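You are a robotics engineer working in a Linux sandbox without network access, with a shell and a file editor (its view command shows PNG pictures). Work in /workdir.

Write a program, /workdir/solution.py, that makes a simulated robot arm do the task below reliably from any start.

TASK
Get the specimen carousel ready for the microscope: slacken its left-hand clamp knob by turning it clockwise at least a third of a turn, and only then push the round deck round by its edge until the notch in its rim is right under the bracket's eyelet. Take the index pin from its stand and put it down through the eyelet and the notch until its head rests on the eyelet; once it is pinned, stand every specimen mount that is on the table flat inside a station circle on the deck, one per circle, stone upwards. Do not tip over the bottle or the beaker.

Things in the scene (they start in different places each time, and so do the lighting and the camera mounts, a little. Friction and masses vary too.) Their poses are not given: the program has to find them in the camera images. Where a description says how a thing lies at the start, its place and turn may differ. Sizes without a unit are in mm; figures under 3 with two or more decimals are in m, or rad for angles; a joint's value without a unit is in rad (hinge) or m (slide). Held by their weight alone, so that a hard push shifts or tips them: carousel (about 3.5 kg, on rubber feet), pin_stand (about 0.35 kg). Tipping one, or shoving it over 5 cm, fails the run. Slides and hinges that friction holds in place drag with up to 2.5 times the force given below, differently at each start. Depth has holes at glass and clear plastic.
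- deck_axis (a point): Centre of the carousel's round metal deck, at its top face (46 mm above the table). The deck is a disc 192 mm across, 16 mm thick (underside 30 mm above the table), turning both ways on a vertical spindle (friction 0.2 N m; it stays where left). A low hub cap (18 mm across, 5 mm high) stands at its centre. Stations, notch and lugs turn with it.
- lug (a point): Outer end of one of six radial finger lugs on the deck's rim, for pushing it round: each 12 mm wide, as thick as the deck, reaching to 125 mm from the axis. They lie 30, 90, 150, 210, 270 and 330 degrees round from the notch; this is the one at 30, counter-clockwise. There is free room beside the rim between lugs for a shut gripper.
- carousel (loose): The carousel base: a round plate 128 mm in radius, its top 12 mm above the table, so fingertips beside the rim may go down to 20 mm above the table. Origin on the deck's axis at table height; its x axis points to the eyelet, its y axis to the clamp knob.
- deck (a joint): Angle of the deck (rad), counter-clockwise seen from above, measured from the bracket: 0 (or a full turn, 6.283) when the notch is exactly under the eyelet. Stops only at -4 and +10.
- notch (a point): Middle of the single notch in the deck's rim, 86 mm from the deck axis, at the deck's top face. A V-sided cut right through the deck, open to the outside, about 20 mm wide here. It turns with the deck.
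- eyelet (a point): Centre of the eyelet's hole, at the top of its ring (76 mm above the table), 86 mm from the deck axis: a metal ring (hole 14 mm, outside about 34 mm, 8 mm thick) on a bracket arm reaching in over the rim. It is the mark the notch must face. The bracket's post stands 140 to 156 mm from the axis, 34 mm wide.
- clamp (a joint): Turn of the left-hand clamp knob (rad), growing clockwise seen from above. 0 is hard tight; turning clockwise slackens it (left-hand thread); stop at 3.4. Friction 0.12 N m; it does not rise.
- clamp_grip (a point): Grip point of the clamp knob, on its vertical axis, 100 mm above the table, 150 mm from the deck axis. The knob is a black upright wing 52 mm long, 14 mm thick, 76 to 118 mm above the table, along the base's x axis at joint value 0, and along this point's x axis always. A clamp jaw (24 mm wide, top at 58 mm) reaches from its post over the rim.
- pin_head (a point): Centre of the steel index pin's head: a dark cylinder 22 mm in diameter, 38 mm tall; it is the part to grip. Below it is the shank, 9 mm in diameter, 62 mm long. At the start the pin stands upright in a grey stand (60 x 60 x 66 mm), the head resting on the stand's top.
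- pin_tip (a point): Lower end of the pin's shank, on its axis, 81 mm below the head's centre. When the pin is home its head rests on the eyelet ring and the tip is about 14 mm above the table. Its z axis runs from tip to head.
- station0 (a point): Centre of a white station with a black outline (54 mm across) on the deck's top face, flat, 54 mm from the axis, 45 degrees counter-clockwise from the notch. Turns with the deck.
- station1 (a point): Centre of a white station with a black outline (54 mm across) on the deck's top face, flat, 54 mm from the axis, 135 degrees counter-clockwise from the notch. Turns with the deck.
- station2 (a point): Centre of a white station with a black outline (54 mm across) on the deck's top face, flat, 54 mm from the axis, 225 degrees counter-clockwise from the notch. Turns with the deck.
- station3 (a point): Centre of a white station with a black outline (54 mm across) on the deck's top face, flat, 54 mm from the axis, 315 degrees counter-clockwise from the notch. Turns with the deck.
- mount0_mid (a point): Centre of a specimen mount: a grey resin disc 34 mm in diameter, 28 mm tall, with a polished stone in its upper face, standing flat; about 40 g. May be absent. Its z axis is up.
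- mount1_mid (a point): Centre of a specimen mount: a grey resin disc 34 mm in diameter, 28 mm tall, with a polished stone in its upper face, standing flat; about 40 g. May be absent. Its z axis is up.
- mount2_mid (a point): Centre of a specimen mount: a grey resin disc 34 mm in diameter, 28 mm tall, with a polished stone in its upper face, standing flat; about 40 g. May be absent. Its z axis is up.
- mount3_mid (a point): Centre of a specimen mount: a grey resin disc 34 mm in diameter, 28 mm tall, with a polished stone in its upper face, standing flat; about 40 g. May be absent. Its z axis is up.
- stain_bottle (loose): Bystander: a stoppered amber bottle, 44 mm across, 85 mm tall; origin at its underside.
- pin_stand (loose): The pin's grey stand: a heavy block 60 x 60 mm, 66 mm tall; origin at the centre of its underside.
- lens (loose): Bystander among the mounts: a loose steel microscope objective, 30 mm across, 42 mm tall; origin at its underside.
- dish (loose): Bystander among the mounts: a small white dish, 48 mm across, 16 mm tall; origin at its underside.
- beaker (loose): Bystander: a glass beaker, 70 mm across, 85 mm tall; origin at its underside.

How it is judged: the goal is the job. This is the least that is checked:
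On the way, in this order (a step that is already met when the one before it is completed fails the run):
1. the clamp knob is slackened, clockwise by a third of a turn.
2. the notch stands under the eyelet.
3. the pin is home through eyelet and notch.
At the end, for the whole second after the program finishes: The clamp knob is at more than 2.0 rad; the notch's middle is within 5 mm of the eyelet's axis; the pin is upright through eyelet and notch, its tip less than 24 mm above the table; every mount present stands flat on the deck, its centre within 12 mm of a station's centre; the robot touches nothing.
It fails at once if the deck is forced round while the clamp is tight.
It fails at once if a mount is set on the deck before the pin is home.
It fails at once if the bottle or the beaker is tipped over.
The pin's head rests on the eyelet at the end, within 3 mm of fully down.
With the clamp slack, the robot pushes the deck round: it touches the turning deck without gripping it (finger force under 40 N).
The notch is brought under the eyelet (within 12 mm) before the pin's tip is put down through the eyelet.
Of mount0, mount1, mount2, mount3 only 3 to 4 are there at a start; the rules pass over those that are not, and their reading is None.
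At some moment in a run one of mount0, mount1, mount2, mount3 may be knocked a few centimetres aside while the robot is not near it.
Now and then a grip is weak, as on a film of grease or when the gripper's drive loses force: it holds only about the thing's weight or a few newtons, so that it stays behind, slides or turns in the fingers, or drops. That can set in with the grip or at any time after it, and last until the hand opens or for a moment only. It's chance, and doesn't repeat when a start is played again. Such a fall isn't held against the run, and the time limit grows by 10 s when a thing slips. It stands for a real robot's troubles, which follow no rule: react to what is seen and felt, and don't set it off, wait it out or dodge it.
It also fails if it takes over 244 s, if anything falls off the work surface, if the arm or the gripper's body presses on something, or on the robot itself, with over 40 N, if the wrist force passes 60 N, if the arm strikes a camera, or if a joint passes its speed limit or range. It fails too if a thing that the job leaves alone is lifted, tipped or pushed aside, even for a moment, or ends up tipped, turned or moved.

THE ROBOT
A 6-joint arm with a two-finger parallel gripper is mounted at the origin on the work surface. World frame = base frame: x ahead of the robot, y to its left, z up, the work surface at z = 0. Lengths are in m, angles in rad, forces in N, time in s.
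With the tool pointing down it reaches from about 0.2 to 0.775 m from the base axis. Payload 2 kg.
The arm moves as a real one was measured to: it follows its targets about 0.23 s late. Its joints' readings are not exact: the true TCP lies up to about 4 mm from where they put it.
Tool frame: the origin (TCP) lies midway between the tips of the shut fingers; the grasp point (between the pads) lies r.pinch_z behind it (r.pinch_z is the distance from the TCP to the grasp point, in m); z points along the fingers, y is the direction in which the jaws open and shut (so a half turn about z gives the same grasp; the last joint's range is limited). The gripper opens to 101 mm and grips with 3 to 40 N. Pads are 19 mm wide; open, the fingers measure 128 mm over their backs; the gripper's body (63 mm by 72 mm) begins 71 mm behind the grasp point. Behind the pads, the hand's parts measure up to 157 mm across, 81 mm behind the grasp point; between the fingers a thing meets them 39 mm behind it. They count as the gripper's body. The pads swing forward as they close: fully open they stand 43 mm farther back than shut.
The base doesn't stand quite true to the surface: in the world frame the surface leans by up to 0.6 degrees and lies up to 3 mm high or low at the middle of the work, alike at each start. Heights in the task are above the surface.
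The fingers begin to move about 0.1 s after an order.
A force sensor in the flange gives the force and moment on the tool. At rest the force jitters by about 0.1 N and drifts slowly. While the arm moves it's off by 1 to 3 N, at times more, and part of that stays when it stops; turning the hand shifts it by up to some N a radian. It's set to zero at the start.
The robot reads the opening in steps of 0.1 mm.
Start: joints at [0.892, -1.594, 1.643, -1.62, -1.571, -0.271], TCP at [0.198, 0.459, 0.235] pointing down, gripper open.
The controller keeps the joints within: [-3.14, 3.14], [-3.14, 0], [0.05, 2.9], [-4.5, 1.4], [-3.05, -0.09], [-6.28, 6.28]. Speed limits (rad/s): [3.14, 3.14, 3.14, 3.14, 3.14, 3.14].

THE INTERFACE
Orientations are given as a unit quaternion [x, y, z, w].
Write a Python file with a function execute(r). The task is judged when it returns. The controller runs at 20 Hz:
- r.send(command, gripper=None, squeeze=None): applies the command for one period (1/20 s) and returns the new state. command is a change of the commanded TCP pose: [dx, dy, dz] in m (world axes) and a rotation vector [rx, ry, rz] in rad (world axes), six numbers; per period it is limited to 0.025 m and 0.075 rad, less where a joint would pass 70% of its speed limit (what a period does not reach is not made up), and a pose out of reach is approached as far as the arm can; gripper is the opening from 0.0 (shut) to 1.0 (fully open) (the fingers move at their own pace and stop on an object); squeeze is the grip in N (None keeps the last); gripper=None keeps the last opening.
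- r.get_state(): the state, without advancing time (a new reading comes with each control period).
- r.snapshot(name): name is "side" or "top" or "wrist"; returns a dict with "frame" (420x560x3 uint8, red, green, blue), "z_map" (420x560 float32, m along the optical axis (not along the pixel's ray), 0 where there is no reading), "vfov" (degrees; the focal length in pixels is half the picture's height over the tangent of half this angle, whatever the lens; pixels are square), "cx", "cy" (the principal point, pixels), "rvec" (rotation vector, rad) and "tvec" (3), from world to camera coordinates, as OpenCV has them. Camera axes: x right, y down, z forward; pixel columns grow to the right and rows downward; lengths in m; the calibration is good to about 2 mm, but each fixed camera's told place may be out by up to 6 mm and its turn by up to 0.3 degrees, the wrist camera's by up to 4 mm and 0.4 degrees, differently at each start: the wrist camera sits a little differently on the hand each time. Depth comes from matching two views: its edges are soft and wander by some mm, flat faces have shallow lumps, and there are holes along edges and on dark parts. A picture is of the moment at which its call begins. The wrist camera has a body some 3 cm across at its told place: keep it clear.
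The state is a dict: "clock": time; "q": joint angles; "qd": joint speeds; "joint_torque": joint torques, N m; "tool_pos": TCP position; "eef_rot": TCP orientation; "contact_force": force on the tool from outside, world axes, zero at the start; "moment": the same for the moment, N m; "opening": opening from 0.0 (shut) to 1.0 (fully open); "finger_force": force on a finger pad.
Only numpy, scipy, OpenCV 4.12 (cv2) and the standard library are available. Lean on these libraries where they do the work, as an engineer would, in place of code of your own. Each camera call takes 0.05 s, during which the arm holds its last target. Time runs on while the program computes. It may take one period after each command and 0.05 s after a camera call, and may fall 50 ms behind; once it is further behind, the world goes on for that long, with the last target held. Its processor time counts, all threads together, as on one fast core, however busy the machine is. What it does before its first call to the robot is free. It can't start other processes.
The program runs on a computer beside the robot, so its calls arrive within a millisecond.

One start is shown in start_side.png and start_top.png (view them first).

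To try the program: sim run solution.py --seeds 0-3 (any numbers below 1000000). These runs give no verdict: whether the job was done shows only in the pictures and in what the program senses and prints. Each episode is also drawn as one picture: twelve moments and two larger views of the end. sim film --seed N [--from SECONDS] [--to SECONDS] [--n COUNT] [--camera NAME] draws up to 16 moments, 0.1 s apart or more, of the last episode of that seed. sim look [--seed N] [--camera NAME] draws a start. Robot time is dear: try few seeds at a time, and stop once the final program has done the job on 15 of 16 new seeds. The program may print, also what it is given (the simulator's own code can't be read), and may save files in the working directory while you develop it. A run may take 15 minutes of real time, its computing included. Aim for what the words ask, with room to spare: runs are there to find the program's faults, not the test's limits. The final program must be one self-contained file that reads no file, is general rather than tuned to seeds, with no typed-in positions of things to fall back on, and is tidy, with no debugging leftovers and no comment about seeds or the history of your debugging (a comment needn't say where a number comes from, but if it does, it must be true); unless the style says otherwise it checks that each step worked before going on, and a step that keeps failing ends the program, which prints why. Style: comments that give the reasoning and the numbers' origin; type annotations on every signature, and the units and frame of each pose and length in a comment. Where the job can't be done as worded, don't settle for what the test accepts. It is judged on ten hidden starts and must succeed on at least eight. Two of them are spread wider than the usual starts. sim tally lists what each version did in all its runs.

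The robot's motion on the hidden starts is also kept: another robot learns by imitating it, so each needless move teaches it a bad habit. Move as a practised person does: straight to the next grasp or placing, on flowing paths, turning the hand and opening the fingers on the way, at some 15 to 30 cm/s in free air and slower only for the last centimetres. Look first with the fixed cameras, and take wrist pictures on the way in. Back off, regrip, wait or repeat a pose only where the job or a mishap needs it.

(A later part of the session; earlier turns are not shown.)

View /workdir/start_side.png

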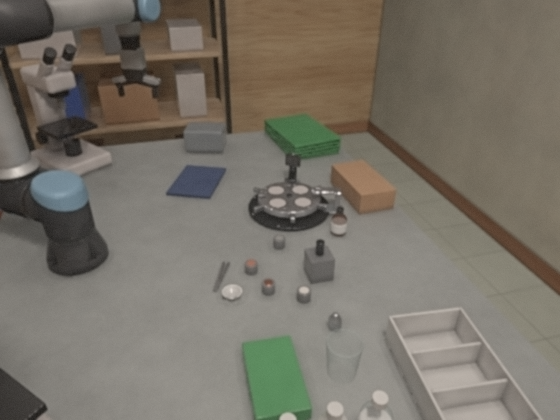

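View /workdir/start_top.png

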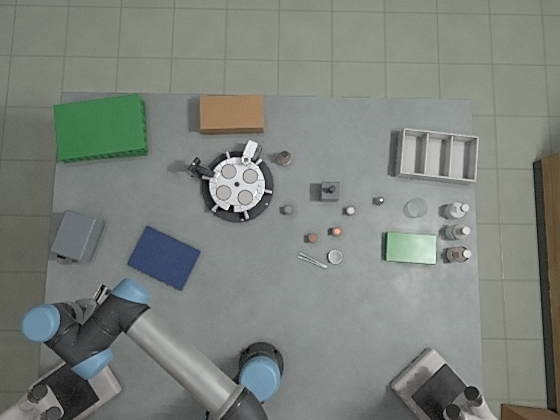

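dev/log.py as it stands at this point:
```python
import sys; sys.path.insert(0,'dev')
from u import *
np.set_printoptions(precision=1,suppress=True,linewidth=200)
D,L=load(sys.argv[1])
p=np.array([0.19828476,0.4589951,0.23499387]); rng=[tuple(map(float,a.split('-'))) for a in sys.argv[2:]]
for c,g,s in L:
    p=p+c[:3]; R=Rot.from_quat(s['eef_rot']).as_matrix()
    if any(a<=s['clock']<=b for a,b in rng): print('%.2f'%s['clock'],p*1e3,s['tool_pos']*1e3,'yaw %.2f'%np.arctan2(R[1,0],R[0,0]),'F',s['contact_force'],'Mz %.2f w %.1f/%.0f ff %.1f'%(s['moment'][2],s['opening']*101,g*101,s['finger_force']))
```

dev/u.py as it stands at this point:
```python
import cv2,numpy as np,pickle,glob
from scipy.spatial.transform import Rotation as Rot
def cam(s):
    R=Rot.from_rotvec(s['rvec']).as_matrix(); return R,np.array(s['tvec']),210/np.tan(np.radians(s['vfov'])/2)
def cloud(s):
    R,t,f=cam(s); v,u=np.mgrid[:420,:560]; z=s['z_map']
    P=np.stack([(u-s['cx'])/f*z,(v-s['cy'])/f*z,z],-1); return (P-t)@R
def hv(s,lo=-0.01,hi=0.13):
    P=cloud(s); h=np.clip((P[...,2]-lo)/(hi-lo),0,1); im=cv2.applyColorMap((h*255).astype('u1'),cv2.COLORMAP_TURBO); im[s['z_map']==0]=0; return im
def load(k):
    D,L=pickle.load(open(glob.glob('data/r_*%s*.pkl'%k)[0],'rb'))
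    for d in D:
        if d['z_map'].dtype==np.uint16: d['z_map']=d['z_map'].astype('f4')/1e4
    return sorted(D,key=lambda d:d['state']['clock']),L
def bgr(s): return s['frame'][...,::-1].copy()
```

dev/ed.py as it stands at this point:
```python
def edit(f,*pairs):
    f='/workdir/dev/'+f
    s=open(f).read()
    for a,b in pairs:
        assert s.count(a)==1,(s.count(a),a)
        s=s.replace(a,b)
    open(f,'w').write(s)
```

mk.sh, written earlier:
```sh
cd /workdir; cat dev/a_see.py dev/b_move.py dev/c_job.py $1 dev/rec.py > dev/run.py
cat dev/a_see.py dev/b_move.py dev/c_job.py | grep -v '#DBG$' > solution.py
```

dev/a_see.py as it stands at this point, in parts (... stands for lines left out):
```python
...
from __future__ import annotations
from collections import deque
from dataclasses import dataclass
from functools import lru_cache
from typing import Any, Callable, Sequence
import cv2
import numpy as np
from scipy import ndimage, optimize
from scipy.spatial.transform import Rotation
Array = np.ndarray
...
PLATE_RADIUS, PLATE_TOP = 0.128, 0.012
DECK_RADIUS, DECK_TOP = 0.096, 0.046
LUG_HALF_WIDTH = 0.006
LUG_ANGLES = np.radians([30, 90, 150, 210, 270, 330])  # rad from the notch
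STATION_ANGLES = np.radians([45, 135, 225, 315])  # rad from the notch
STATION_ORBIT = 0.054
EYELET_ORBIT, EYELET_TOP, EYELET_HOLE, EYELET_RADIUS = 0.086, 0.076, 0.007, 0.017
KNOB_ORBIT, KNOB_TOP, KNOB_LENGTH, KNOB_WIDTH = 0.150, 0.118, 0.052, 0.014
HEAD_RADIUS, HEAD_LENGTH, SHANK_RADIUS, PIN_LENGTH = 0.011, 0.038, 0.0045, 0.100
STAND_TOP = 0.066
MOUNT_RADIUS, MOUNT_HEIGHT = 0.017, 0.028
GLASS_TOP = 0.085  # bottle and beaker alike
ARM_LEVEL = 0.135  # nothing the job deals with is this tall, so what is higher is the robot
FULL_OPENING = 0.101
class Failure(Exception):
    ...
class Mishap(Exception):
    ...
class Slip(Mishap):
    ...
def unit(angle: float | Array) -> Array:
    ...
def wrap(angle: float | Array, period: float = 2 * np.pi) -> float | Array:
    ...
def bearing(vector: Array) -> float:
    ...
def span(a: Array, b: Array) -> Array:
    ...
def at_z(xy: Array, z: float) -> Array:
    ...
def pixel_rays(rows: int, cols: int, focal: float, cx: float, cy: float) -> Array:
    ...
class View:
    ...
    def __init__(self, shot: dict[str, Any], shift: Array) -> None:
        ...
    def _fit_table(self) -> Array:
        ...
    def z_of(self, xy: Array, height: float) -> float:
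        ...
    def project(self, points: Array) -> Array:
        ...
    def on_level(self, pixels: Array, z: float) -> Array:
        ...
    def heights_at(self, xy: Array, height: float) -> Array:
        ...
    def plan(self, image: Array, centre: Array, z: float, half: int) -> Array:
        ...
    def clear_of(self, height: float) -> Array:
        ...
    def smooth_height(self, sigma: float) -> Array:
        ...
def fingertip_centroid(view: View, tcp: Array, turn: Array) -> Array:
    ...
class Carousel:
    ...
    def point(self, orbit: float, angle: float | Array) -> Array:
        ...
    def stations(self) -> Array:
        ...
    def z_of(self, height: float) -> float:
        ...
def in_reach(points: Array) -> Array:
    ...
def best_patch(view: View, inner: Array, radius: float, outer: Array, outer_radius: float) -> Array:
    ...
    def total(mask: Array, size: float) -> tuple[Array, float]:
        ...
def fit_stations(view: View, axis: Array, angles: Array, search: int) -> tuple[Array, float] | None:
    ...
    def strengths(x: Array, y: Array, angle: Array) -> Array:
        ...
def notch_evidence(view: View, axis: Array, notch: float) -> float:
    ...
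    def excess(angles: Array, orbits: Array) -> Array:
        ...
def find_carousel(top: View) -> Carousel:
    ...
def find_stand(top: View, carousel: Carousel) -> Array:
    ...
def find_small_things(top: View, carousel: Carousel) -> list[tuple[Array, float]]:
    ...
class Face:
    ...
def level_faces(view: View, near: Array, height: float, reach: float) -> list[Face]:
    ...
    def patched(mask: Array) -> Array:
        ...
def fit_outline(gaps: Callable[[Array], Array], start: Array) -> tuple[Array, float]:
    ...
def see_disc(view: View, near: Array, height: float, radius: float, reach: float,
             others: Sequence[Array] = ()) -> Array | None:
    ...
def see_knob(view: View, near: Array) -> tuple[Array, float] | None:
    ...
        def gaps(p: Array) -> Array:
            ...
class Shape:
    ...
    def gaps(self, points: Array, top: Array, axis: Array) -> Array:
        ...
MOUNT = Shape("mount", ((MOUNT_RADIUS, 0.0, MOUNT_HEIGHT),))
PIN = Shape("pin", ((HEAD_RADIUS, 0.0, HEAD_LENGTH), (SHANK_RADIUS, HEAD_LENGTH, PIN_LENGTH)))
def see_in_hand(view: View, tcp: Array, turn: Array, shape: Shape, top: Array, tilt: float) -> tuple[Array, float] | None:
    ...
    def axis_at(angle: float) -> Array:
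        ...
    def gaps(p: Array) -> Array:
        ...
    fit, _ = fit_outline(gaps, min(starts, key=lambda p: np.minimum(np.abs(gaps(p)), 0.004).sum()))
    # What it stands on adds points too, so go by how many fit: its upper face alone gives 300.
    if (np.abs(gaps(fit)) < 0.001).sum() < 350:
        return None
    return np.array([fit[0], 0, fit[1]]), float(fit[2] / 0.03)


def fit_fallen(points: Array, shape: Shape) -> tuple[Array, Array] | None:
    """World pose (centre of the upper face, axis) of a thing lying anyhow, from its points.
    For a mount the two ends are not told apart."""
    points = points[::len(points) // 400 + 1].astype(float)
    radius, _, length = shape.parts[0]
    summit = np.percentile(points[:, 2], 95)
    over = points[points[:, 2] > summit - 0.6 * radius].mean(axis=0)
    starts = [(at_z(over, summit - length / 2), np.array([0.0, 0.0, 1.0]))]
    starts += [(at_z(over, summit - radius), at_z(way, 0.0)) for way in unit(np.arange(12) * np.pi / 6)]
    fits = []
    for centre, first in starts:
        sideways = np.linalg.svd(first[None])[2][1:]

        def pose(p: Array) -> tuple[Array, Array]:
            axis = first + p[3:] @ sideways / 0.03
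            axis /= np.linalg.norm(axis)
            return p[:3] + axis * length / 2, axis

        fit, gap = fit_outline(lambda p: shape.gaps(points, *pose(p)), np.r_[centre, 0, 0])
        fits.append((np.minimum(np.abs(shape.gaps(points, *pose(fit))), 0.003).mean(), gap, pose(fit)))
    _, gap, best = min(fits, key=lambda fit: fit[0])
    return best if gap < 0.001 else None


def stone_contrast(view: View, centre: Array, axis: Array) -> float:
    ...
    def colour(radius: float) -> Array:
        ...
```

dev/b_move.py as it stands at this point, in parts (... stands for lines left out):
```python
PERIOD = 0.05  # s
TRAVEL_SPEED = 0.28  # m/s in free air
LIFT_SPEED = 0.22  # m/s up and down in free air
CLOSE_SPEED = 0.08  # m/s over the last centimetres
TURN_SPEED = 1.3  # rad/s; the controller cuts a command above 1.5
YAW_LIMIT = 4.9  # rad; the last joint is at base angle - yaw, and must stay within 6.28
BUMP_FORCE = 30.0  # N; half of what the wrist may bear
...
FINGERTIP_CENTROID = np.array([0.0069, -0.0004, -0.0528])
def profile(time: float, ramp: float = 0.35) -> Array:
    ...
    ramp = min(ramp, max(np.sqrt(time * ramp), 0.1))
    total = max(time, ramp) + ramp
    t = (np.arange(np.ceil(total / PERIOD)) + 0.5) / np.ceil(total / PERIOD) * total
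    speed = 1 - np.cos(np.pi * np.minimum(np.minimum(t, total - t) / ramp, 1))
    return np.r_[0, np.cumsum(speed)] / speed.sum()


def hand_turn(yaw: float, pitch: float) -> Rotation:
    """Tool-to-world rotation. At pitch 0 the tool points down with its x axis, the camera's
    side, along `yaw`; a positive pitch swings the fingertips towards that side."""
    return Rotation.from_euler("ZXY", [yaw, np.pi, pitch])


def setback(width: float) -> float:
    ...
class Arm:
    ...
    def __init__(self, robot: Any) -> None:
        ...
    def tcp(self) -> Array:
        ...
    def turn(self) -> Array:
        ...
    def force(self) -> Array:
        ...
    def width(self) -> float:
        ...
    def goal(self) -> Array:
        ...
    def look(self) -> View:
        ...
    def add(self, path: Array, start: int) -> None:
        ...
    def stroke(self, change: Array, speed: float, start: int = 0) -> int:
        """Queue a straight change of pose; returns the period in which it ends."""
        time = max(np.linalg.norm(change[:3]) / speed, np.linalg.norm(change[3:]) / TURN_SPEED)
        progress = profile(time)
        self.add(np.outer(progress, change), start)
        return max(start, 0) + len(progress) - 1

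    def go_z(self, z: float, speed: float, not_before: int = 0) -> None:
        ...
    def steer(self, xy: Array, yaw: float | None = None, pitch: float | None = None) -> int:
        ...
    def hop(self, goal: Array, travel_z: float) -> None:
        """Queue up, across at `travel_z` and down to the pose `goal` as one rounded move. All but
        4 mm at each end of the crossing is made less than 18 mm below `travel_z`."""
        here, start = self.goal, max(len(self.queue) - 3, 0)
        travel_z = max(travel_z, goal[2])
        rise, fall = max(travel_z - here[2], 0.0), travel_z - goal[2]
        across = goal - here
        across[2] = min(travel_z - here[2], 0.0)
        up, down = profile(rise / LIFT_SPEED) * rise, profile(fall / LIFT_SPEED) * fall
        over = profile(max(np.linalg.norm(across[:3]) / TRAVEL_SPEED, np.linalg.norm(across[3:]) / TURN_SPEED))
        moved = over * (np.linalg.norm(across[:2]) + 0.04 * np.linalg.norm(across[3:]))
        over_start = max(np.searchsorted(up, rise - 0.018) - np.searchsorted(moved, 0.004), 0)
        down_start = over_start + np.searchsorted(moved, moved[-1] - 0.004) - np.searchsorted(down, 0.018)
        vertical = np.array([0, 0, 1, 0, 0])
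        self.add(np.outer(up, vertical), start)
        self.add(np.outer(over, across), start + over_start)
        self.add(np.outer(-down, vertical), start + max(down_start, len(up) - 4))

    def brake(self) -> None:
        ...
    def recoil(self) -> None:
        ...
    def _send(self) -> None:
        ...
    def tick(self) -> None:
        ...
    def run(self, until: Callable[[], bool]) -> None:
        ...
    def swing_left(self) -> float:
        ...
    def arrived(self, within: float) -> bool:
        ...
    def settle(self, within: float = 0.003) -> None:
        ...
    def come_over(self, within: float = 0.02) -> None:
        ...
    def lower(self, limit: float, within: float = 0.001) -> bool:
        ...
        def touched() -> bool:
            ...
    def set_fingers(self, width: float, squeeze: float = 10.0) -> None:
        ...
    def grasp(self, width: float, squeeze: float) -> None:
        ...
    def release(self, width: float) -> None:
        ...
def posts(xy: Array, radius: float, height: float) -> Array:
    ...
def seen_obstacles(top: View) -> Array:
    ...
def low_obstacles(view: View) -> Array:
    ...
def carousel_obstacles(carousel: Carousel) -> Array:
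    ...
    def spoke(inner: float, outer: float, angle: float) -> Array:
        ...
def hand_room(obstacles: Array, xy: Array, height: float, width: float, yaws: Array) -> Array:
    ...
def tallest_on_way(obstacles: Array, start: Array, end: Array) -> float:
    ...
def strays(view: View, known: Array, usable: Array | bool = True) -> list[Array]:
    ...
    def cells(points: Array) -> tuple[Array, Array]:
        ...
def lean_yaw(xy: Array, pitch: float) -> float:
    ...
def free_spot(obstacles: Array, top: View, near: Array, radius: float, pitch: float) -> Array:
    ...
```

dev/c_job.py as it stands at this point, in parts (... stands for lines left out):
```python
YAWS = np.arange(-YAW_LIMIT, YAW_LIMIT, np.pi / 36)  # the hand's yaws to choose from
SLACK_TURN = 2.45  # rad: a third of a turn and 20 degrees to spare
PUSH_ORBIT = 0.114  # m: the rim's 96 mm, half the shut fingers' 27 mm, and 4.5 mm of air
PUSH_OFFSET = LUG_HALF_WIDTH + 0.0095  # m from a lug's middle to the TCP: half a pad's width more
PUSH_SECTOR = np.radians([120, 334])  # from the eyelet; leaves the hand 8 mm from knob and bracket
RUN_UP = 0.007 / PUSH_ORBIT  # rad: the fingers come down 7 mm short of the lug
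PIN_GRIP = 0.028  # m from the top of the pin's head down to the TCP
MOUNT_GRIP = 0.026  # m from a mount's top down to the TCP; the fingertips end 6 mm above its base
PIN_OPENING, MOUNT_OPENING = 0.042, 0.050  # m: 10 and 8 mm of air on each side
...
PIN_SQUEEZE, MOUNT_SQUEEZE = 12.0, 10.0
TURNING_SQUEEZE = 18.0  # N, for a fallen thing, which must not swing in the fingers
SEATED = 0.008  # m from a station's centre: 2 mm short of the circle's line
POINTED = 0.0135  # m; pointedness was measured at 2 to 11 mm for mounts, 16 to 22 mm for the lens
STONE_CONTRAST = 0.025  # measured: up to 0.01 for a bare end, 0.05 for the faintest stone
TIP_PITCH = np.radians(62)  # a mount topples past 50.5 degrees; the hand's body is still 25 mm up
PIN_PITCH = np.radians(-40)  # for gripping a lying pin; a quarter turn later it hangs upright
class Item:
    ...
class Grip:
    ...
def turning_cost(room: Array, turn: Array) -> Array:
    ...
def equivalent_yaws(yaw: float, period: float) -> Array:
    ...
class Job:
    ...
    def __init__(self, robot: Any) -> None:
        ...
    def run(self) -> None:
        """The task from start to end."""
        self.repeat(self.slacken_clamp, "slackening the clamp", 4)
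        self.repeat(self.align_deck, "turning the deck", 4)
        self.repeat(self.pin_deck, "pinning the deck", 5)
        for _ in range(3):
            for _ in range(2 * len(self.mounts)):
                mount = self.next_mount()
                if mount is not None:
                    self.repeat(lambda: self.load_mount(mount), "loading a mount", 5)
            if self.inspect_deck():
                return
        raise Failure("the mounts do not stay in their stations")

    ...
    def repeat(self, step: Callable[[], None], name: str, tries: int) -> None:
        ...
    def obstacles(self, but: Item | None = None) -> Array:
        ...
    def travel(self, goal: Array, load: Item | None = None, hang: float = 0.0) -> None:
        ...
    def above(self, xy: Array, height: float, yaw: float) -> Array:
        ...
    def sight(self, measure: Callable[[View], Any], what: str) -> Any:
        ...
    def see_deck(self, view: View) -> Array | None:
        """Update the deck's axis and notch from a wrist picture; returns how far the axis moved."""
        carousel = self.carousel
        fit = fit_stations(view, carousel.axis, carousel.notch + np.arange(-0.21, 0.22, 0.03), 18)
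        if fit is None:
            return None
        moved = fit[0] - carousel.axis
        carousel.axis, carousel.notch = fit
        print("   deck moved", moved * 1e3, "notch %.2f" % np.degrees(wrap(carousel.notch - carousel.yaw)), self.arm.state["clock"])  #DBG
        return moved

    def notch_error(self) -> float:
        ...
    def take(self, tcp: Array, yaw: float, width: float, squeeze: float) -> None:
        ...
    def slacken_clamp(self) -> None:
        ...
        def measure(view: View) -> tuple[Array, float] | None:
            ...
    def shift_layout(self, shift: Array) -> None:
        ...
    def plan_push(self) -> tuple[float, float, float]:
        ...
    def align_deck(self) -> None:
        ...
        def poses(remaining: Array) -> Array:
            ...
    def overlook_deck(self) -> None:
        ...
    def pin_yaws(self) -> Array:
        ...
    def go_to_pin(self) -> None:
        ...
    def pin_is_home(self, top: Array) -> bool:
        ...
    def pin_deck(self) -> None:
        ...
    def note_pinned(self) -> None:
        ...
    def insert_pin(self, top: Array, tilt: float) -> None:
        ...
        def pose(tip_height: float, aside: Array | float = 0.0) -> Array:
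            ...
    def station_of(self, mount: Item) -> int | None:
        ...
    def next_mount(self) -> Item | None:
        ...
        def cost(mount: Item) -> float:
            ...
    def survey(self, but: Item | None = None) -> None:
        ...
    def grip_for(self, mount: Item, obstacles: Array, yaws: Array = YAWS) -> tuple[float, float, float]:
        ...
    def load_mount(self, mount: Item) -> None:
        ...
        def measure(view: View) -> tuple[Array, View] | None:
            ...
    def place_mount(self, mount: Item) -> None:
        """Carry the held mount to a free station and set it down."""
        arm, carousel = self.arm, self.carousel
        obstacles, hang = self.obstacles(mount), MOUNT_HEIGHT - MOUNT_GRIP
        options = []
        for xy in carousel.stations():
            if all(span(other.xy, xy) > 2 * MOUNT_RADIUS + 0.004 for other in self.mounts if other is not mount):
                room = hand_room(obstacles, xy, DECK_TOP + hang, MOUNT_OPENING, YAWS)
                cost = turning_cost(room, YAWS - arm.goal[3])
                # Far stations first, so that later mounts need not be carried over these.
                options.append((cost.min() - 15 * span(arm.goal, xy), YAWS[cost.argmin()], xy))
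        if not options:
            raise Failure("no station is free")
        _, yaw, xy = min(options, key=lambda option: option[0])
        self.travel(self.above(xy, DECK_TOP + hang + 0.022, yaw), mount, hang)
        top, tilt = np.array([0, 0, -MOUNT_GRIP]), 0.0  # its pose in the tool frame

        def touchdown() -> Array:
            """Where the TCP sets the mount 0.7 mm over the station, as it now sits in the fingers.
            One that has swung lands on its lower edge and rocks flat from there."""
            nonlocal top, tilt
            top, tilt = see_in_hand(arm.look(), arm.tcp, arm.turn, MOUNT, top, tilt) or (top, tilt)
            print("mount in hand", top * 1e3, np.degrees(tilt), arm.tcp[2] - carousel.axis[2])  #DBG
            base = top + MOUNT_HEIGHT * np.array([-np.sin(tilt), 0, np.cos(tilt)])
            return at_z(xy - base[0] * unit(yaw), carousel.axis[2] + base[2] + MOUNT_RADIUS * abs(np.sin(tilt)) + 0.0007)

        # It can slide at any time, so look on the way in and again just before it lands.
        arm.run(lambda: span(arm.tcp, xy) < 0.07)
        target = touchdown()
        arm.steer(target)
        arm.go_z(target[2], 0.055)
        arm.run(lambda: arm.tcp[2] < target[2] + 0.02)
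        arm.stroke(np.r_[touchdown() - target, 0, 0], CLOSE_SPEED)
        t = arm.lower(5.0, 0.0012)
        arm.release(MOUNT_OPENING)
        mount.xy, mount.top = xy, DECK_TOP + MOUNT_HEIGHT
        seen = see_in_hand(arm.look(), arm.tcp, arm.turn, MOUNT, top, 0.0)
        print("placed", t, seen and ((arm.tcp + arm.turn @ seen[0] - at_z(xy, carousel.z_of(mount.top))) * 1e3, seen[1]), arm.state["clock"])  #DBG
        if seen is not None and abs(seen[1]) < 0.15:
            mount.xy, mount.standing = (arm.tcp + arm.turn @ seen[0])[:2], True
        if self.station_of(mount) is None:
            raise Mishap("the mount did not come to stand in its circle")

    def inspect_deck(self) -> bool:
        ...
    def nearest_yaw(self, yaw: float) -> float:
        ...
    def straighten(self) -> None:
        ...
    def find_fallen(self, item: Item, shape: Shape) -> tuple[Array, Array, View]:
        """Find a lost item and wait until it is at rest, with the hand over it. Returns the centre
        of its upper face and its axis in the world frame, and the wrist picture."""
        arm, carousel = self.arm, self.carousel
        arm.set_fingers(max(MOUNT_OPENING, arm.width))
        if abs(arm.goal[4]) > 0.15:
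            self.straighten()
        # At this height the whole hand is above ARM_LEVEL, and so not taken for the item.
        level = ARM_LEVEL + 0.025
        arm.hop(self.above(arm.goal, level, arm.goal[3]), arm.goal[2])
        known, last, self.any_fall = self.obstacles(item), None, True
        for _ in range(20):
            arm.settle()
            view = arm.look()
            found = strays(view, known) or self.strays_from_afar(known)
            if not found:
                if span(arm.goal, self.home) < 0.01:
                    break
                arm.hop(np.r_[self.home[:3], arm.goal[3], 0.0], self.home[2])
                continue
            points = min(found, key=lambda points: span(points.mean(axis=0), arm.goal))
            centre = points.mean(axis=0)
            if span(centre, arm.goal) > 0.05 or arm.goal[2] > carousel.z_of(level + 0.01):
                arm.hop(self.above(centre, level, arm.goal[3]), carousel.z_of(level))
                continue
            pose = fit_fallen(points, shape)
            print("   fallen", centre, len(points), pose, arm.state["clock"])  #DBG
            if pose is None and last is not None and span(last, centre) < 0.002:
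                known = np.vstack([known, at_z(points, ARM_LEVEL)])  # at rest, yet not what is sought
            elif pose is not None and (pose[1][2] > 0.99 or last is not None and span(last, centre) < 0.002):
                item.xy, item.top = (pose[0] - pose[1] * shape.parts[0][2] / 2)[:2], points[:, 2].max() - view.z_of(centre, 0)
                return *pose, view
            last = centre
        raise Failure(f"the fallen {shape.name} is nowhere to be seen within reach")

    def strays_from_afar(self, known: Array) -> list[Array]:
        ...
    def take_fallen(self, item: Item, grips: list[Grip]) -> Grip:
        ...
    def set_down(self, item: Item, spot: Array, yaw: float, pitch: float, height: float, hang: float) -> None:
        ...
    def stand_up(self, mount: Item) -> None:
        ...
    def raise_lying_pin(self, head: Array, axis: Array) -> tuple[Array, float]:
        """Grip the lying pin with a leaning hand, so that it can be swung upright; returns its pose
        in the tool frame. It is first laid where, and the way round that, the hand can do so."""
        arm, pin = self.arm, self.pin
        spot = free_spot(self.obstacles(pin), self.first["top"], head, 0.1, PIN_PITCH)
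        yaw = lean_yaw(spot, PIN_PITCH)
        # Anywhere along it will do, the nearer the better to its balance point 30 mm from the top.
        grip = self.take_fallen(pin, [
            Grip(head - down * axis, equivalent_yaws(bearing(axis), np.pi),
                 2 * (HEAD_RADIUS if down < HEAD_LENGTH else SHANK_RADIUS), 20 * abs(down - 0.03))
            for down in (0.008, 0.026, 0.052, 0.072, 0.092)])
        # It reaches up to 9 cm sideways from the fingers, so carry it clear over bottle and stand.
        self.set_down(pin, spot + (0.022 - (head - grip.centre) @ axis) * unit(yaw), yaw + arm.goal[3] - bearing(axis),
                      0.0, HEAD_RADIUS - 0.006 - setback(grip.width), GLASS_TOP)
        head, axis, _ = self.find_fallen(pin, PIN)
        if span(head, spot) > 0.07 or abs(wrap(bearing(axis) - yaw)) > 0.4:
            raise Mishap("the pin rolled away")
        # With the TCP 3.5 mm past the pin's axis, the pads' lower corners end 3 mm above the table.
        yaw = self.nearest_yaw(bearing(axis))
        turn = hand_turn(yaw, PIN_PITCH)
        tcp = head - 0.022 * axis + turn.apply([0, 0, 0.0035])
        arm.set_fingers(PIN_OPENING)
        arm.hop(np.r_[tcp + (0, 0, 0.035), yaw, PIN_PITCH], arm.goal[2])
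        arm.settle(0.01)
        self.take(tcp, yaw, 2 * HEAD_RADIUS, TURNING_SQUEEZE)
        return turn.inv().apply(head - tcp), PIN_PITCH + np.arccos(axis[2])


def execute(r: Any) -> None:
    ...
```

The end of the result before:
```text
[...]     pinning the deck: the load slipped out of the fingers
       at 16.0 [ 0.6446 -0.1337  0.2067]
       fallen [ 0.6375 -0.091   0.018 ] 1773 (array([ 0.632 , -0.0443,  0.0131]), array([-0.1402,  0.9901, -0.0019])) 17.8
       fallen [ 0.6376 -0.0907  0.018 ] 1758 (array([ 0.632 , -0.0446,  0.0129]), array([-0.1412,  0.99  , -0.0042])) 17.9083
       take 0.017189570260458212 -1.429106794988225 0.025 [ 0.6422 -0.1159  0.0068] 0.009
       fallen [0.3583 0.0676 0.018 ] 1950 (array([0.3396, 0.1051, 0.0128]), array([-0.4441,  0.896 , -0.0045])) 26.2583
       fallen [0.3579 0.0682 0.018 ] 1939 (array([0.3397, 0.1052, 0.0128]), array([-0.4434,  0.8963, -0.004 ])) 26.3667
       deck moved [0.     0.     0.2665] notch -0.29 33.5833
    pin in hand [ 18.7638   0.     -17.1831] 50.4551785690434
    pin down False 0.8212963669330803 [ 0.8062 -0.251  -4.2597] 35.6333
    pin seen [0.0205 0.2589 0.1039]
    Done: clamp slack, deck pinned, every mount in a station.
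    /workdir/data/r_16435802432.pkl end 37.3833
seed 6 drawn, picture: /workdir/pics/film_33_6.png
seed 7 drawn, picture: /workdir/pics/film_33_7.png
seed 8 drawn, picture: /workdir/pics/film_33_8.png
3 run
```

```bash
cd /workdir; python3 dev/log.py 16435518113 29.6-30.7 | cut -c1-140; python3 - <<'E'
import sys; sys.path.insert(0,'dev')
from u import *
np.set_printoptions(precision=2,suppress=True,linewidth=200)
for k in('16435518113','16435483052','16435802432','16081059986'):
    D,L=load(k); qd=np.array([l[2]['qd'] for l in L]); q=np.array([l[2]['q'] for l in L]); i=abs(qd).max(1).argmax(); print(L[i][2]['clock'],qd[i],L[i][2]['tool_pos'],q.min(0),q.max(0))
E
sim film --seed 8 --from 26 --to 37 --n 12
```

View /workdir/pics/film_33_8.png

```text
29.62 [360.1  27.5  12.3] [360.3  27.5  25.7] yaw 1.89 F [-1.1 -1.5 -2. ] Mz -0.08 w 42.0/42 ff 0.0
29.68 [360.1  27.5  11.2] [360.3  27.5  22.4] yaw 1.89 F [-1.9 -1.  -2. ] Mz -0.08 w 42.0/42 ff 0.0
29.73 [360.1  27.5  10.8] [360.2  27.5  19.4] yaw 1.89 F [-2.3 -1.1 -2. ] Mz -0.09 w 42.0/42 ff 0.0
29.77 [360.1  27.5  10.8] [360.2  27.5  16.9] yaw 1.89 F [-2.4 -2.  -1.8] Mz -0.08 w 42.0/42 ff 0.0
29.82 [360.1  27.5  10.8] [360.2  27.5  15.1] yaw 1.89 F [-1.9 -1.4 -1.6] Mz -0.07 w 42.0/42 ff 0.0
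29.88 [360.1  27.5  10.8] [360.1  27.5  13.7] yaw 1.89 F [-1.9 -0.9 -1.3] Mz -0.08 w 42.0/42 ff 0.0
29.93 [360.1  27.5  10.8] [360.1  27.5  12.7] yaw 1.89 F [-2.2 -0.7 -1.4] Mz -0.09 w 42.0/0 ff 0.0
29.98 [360.1  27.5  10.8] [360.1  27.5  12.1] yaw 1.89 F [-1.6 -0.9 -1. ] Mz -0.09 w 42.0/0 ff 0.0
30.02 [360.1  27.5  10.8] [360.1  27.5  11.6] yaw 1.89 F [-1.6 -0.8 -1.2] Mz -0.07 w 36.9/0 ff 0.0
30.07 [360.1  27.5  10.8] [360.1  27.5  11.3] yaw 1.89 F [-2.1 -0.9 -1.5] Mz -0.08 w 30.6/0 ff 0.0
30.12 [360.1  27.5  10.8] [360.1  27.5  11.1] yaw 1.89 F [-2.1 -1.1 -1.5] Mz -0.07 w 24.3/0 ff 0.0
30.18 [360.1  27.5  10.8] [360.3  27.4  11.2] yaw 1.89 F [-3.  -0.2  3. ] Mz -0.21 w 20.5/0 ff 17.1
30.23 [360.1  27.5  10.8] [360.3  27.4  11.2] yaw 1.89 F [-3.1 -0.5  3.5] Mz -0.25 w 20.5/0 ff 17.1
30.27 [360.1  27.5  10.8] [360.4  27.4  11.2] yaw 1.89 F [-3.2 -0.6  4.1] Mz -0.24 w 20.5/0 ff 17.1
30.32 [360.1  27.5  10.9] [360.4  27.4  11.2] yaw 1.89 F [-3.1 -0.5  4.2] Mz -0.27 w 20.5/0 ff 17.1
30.38 [360.1  27.5  12.1] [360.4  27.4  11.1] yaw 1.89 F [-1.9 -1.5  1.5] Mz -0.05 w 20.5/0 ff 17.2
30.43 [360.1  27.5  15.1] [360.3  27.4  11.1] yaw 1.89 F [-1.8 -1.5  0.4] Mz -0.02 w 20.5/0 ff 17.0
30.48 [360.1  27.5  20.5] [360.2  27.5  11.4] yaw 1.89 F [-1.9 -1.3 -2. ] Mz -0.07 w 20.5/0 ff 16.8
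30.52 [360.1  27.5  28.2] [360.   27.5  12.4] yaw 1.89 F [-2.4 -1.9 -1.9] Mz -0.10 w 20.5/0 ff 15.7
30.57 [360.1  27.5  37.8] [360.   27.4  14.6] yaw 1.89 F [-2.9 -1.  -0.6] Mz -0.12 w 20.0/0 ff 15.4
30.62 [360.1  27.5  48.5] [360.3  27.3  18.6] yaw 1.89 F [-3.2 -1.5  6.4] Mz -0.19 w 17.8/0 ff 15.4
30.68 [360.1  27.5  59.4] [361.   27.1  24.5] yaw 1.89 F [-2.2  0.6  4.4] Mz -0.06 w 9.3/0 ff 4.5
27.975 [ 1.09  0.61 -0.14 -0.2  -1.17  2.1 ] [0.36 0.02 0.16] [-0.63 -2.35  1.09 -2.6  -2.27 -1.65] [ 0.89 -1.    2.48 -1.6  -0.69  4.76]
43.2 [ 1.21  0.7  -0.09 -0.37 -1.22  2.17] [0.33 0.03 0.16] [-0.67 -2.51  0.97 -2.6  -2.26 -1.67] [ 0.89 -0.86  2.56 -1.56 -0.68  4.65]
6.95 [-0.48 -0.28  0.27  0.    0.   -1.7 ] [0.43 0.23 0.15] [-0.6  -1.9   1.08 -2.53 -2.27 -1.66] [ 0.89 -0.99  2.47 -1.48 -0.69  2.25]
33.775 [-0.91  0.63  0.13  0.66  0.72 -1.52] [ 0.38 -0.03  0.04] [-1.35 -1.92  1.16 -2.26 -1.57 -3.  ] [ 0.89 -1.05  2.47 -1.48 -0.81  5.  ]
picture: /workdir/pics/part_3_8.png
```

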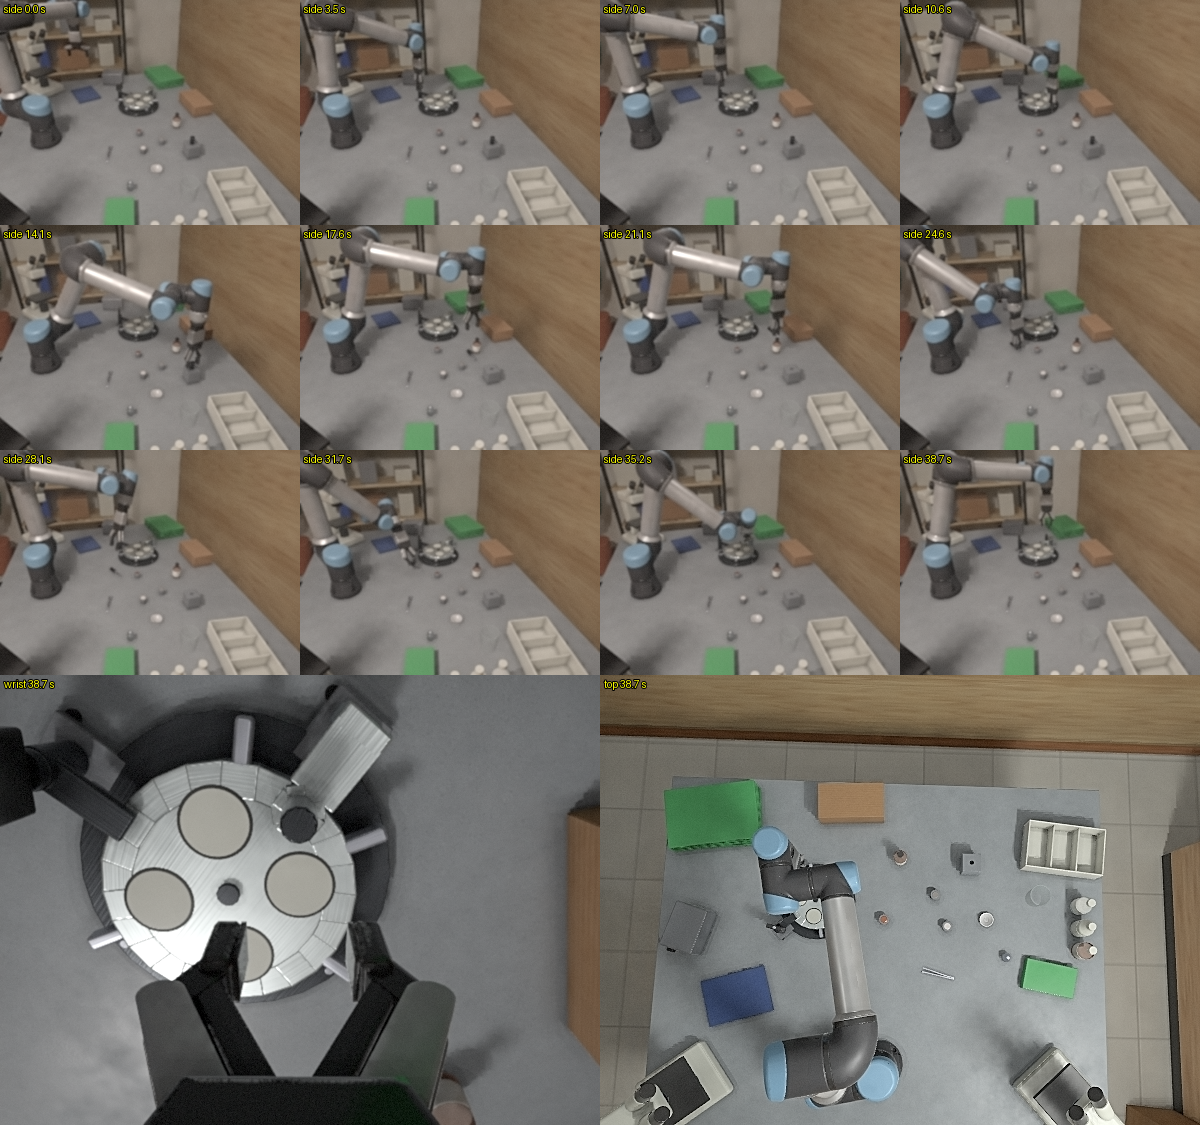

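```bash
cd /workdir; python3 - <<'E'
import sys; sys.path.insert(0,'dev')
from ed import edit
edit('a_see.py',('''def fit_fallen(points: Array, shape: Shape) -> tuple[Array, Array] | None:
    """World pose (centre of the upper face, axis) of a thing lying anyhow, from its points.
    For a mount the two ends are not told apart."""
''','''def fit_fallen(view: View, points: Array, shape: Shape) -> tuple[Array, Array] | None:
    """World pose (centre of the upper face, axis) of a thing lying anyhow, from those points of a
    wrist picture that surely belong to it. For a mount the two ends are not told apart."""
'''),('''    _, gap, best = min(fits, key=lambda fit: fit[0])
    return best if gap < 0.001 else None
''','''    _, gap, (top, axis) = min(fits, key=lambda fit: fit[0])
    if gap > 0.001:
        return None
    if abs(axis[2]) > 0.85:
        return (top, axis) if axis[2] > 0 else (top - length * axis, -axis)
    # The points may be of the pin's head alone, so let the whole picture say where the shank is.
    around = view.points[view.valid & (span(view.points, top) < PIN_LENGTH)]
    return max((top, axis), (top - length * axis, -axis), key=lambda pose: (np.abs(shape.gaps(around, *pose)) < 0.001).sum())
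'''))
edit('b_move.py',('''def hand_turn(''','''def turning_time(change: Array) -> float:
    """Time (s) at top speed for the turn in a change of pose. Leaning swings the wrist round the
    TCP and moves all the joints, so it goes at half speed."""
    return float(abs(change[3]) + 2 * abs(change[4])) / TURN_SPEED


def hand_turn('''),
("np.linalg.norm(change[3:]) / TURN_SPEED)","turning_time(change))"),
('''        over = profile(max(np.linalg.norm(across[:3]) / TRAVEL_SPEED, np.linalg.norm(across[3:]) / TURN_SPEED))
''','''        # The last joint also undoes the base's swing; the controller would cut it at 2.2 rad/s.
        last_joint = abs(across[3] - wrap(bearing(goal) - bearing(here)))
        over = profile(max(np.linalg.norm(across[:3]) / TRAVEL_SPEED, turning_time(across), last_joint / 1.6))
'''))
edit('c_job.py',("fit_fallen(points, shape)","fit_fallen(view, points, shape)"),
("With the TCP 3.5 mm past the pin's axis, the pads' lower corners end 3 mm above the table.","With the TCP 5 mm past the pin's axis, the pads' lower corners end 2 mm above the table."),("[0, 0, 0.0035]","[0, 0, 0.005]"))
E
sh dev/mk.sh; sim run dev/run.py --seeds 9-12
sed 's/arm.stroke(np.r_\[touchdown() - target, 0, 0\], CLOSE_SPEED)/arm.queue=arm.queue[:0]; arm.add(np.outer(np.linspace(0,1,9),[0,0,-.022,0,0]),0)/; s/^            if self.inspect_deck():/            if True:/; s/for _ in range(2 \* len(self.mounts)):/for _ in range(2):/' dev/run.py > dev/run2.py; sim run dev/run2.py --seeds 13 | grep -v "deck moved"
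```

```text
seed 9: ran (45.57 s, 0.12 s of it while the program computed)
  peaks (forces smoothed over 0.04 s; joint_speed as a share of its limit): {'wrist_N': 16.32, 'joint_speed': 0.51}
  printed:
       deck moved [-4.     -0.25    0.7645] notch -127.25 1.9167
    knob r 151.1 wing -0.23
       deck moved [ 0.     -2.      0.3525] notch -127.20 8.2167
    push [ 330.      127.2049 -270.    ] 8.2167
       deck moved [-1.25    0.5    -1.2179] notch 0.00 12.6667
       deck moved [0.5    1.5    0.4079] notch -0.29 17.1167
    pin in hand [ -0.5922   0.     -27.3628] -0.06739914099819018
    pin down False 0.832672913236937 [-0.9736  1.4994 -0.8199] 19.1167
    pin seen [ 0.2521 -0.3691  0.0558]
    mount off [ 0.18   -1.7978] stone 0.224 21.0167
    mount in hand [ -0.4778   0.     -25.0419] -0.04366166471762337 0.10209754746434854
    mount in hand [ -0.5419   0.     -24.9109] -0.24289876566938598 0.020508323968677702
    placed False (array([ 0.095 , -0.2463,  0.3524]), -0.022041212380740822) 25.9667
    mount off [ 2.9571 -4.0611] stone 0.344 28.7667
    mount in hand [ -0.4347   0.     -25.1525] -0.13560248710428696 0.03529819869931694
    mount in hand [ -0.2693   0.     -25.1137] 0.08155449765989044 0.022906924873330903
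    placed False (array([-0.008 , -0.0848,  0.1008]), -0.022943687549018436) 34.0167
    mount off [-50.5997  41.9643] stone 0.290 36.7167
    mount in hand [ -0.5153   0.     -25.4294] 0.06702106083515288 0.0720264135003728
    mount in hand [ -0.4158   0.     -25.3166] 0.5460282629731127 0.020164568623542767
    placed False (array([ 0.0159, -0.2217,  0.279 ]), -0.027662470036522203) 42.7167
    final 0.46037887751715845
    final 0.35111209325583914
    final 0.7871389347256711
    Done: clamp slack, deck pinned, every mount in a station.
    /workdir/data/r_16526926230.pkl end 44.2167
seed 10: ran (46.13 s, 0.13 s of it while the program computed)
  peaks (forces smoothed over 0.04 s; joint_speed as a share of its limit): {'wrist_N': 11.32, 'joint_speed': 0.43}
  printed:
       deck moved [2.     2.     2.1459] notch -175.63 1.9
    knob r 149.5 wing -0.04
       deck moved [ 1.     -2.      1.2429] notch -176.99 7.35
    push [ 330.      176.9896 -270.    ] 7.35
       deck moved [-0.75    0.     -0.6575] notch 0.29 12.65
       deck moved [-0.25   -0.25    0.0377] notch 0.29 18.05
    pin in hand [ -0.3141   0.     -27.2854] -0.10372826593351353
    pin down False 0.8417190734509722 [-0.2854 -1.7141 -0.8276] 20.05
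    pin seen [ 0.1051 -0.6328 -0.3212]
    mount off [ 1.5831 -4.6747] stone 0.310 22.1
    a mount has been knocked aside
       from [ 0.5024 -0.3299] to [ 0.5461 -0.3341  0.016 ] 23.8
    mount in hand [  0.0504   0.     -24.8316] -0.2069638169058489 0.035175666637333874
    mount in hand [  0.0135   0.     -24.7928] 2.343708559793496e-06 0.02287858126846526
    placed False (array([ 0.0717, -0.3446, -0.1498]), -0.030300196157652916) 26.9
    mount off [-2.8299 -3.5151] stone 0.582 29.4
    mount in hand [ -0.1419   0.     -25.1044] -0.265368472614575 0.10196671004935265
    mount in hand [  0.0018   0.     -25.0389] 0.03587879913204583 0.020501123872691707
    placed False (array([-0.0322, -0.1416,  0.1544]), -0.015743907733206775) 35.2
    mount off [-0.1289 -3.6231] stone 0.043 38.1
    mount in hand [  0.0615   0.     -25.1274] -0.10894935308628124 0.03504994972601097
    mount in hand [  0.2001   0.     -25.1314] 0.005374055162914986 0.022816607215886187
    placed False (array([-0.0202, -0.3824, -0.2129]), -0.029494179662284046) 43.25
    final 1.2578913378789796
    final 0.47937241818751214
    final 1.357480820580269
    Done: clamp slack, deck pinned, every mount in a station.
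    /workdir/data/r_16526874465.pkl end 44.75
seed 11: ran (52.98 s, 0.12 s of it while the program computed)
  peaks (forces smoothed over 0.04 s; joint_speed as a share of its limit): {'wrist_N': 25.72, 'joint_speed': 0.49}
  printed:
       deck moved [11.75    1.     -2.4191] notch 91.69 2.3583
    knob r 149.8 wing -0.23
       deck moved [-1.     -1.      0.0858] notch 94.82 9.6083
    push [ 150.      -94.8181 -270.    ] 9.6083
       deck moved [ 2.25    0.25   -0.4121] notch 0.29 13.5083
       deck moved [-1.5     2.75    0.2869] notch 0.29 18.9083
    pin in hand [  0.037    0.     -22.7008] 0.6665440313044618
    pin down False 0.8707766357567565 [ 1.466   1.8791 -0.2851] 20.8583
    pin seen [ 0.4618  0.1072 -0.4497]
    mount off [51.0453  9.7936] stone 0.092 22.3583
    mount in hand [  0.5042   0.     -25.5539] 1.5401953401543724 0.10216050614388236
    mount in hand [  0.2059   0.     -25.5224] 1.490897441190361 0.020492352392617277
    placed False (array([-0.8468, -0.1347,  0.2474]), 0.00850507121286935) 27.7583
    mount off [-2.1869  1.3232] stone 0.658 29.4083
       regrip -0.26179938779915 0.05 0.007767827045490564
    mount in hand [  0.4955   0.     -25.7605] 1.7590122076171228 0.07157578722723822
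    mount in hand [  0.4454   0.     -25.6766] 1.1003168475987646 0.020236069078536645
    placed False (array([-0.313 ,  0.2622,  0.3282]), -0.0019987211231649402) 34.6083
    mount off [-2.0035 -2.1278] stone 0.294 36.9083
    mount in hand [  0.1049   0.     -25.7763] 1.2830525485971855 0.1017916908539768
    mount in hand [  0.3334   0.     -25.8043] 1.7580285104947302 0.02043310847298395
    placed False (array([-0.583 ,  0.5017,  0.3846]), 0.0037453341422965703) 42.2583
    mount off [-0.4094 -2.4677] stone 0.281 44.7583
    mount in hand [  0.4612   0.     -25.7296] 0.9340666185323144 0.10158691229698108
    mount in hand [  0.5914   0.     -25.7892] 1.7154832058802025 0.02037018356890162
    placed False (array([-0.2194,  0.223 ,  0.23  ]), -0.010219373935319593) 50.1083
    final 1.870033574795372
    final 0.9535566488102732
    final 1.0205963476479847
    final 0.2196259298076893
    Done: clamp slack, deck pinned, every mount in a station.
    /workdir/data/r_16526837093.pkl end 51.6083
seed 12: ran (51.23 s, 0.12 s of it while the program computed)
  peaks (forces smoothed over 0.04 s; joint_speed as a share of its limit): {'wrist_N': 9.4, 'joint_speed': 0.47}
  printed:
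       deck moved [ 0.25   -1.25    5.3681] notch 142.64 2.2167
    knob r 149.1 wing -0.06
       deck moved [ 1.5    -1.5     1.1098] notch 143.33 9.2167
    push [ 150.     -143.3262 -270.    ] 9.2167
       deck moved [-0.5    -1.5     0.3934] notch -1.15 13.9167
       deck moved [ 1.     0.    -1.417] notch -0.86 19.6167
    pin in hand [ -0.4805   0.     -27.5391] 0.07165975053870319
    pin down False 0.8476233286087015 [ 1.5827 -0.603   0.1917] 21.6667
    pin seen [0.2943 0.1641 0.6435]
    mount off [2.0717 0.4442] stone 0.353 23.3167
    a mount has been knocked aside
       from [ 0.509  -0.2007] to [ 0.5798 -0.1939  0.0163] 24.9167
    mount in hand [  0.3643   0.     -25.2211] 0.9160917572959129 0.03547339458224577
    mount in hand [  0.1734   0.     -25.1098] 0.8928158395195527 0.022897799803843044
    placed False (array([-0.3495, -0.4652,  0.8371]), -0.0021972418897505523) 27.5167
    mount off [ 2.6837 -5.602 ] stone 0.273 29.3167
    mount in hand [  0.1778   0.     -25.3512] 0.30008404281697987 0.10186280794533875
    mount in hand [  0.3596   0.     -25.306 ] 0.7282014921907497 0.020421481731989738
    placed False (array([-0.1712, -0.2783,  0.9746]), -0.0036490289674736926) 34.2667
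    mount off [ 2.3468 -2.4   ] stone 0.696 36.3167
    mount in hand [  0.1703   0.     -25.4072] 0.11495453425041707 0.035184203910379866
    mount in hand [  0.4151   0.     -25.3566] 0.7054396547950035 0.022808966596032043
    placed False (array([-0.1271, -0.2906,  0.7544]), -0.010133306309184076) 40.7667
    mount off [ 3.9607 -3.9377] stone 0.357 43.1167
    mount in hand [  0.0341   0.     -25.4397] 0.3526052191020793 0.07152776489660592
    mount in hand [ -0.0139   0.     -25.4131] 0.5017474008573403 0.0202029874088418
    placed False (array([-0.288 , -0.4508,  0.8105]), -0.0043055151545867195) 48.2667
    final 0.6410491334959394
    final 1.2821730691810609
    final 0.7973065151574853
    final 1.8337285829821488
    Done: clamp slack, deck pinned, every mount in a station.
    /workdir/data/r_16526798390.pkl end 49.8667
seed 9 drawn, picture: /workdir/pics/film_37_9.png
seed 10 drawn, picture: /workdir/pics/film_37_10.png
seed 11 drawn, picture: /workdir/pics/film_37_11.png
seed 12 drawn, picture: /workdir/pics/film_37_12.png
4 run
seed 13: ran (33.63 s, 0.08 s of it while the program computed)
  peaks (forces smoothed over 0.04 s; joint_speed as a share of its limit): {'wrist_N': 24.59, 'joint_speed': 0.42}
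  printed:
    knob r 150.5 wing -0.24
    push [ 210.      -75.8808 -450.    ] 8.4333
    pin in hand [ -0.0723   0.     -27.5899] -0.1274308731363187
    pin down False 0.8589789099538031 [ 0.3062 -0.4836 -0.3585] 19.2833
    pin seen [-0.0093 -0.8682  0.605 ]
    mount off [0.1324 1.6595] stone 0.472 20.9833
    mount in hand [ -0.2163   0.     -25.4138] 0.6938051171161603 0.03527359769179059
    placed True (array([-0.046 , -0.2934,  0.9815]), -0.015482755602536827) 25.3333
    mount off [-0.0577  0.404 ] stone 0.251 27.3333
    mount in hand [ -0.477   0.    -25.5  ] 0.12142952332248924 0.10163176054416206
    placed True (array([-0.4498,  0.356 ,  1.0886]), -0.013994778232509612) 32.2333
    Done: clamp slack, deck pinned, every mount in a station.
    /workdir/data/r_16595115052.pkl end 32.3333
seed 13 drawn, picture: /workdir/pics/film_38_13.png
1 run
```

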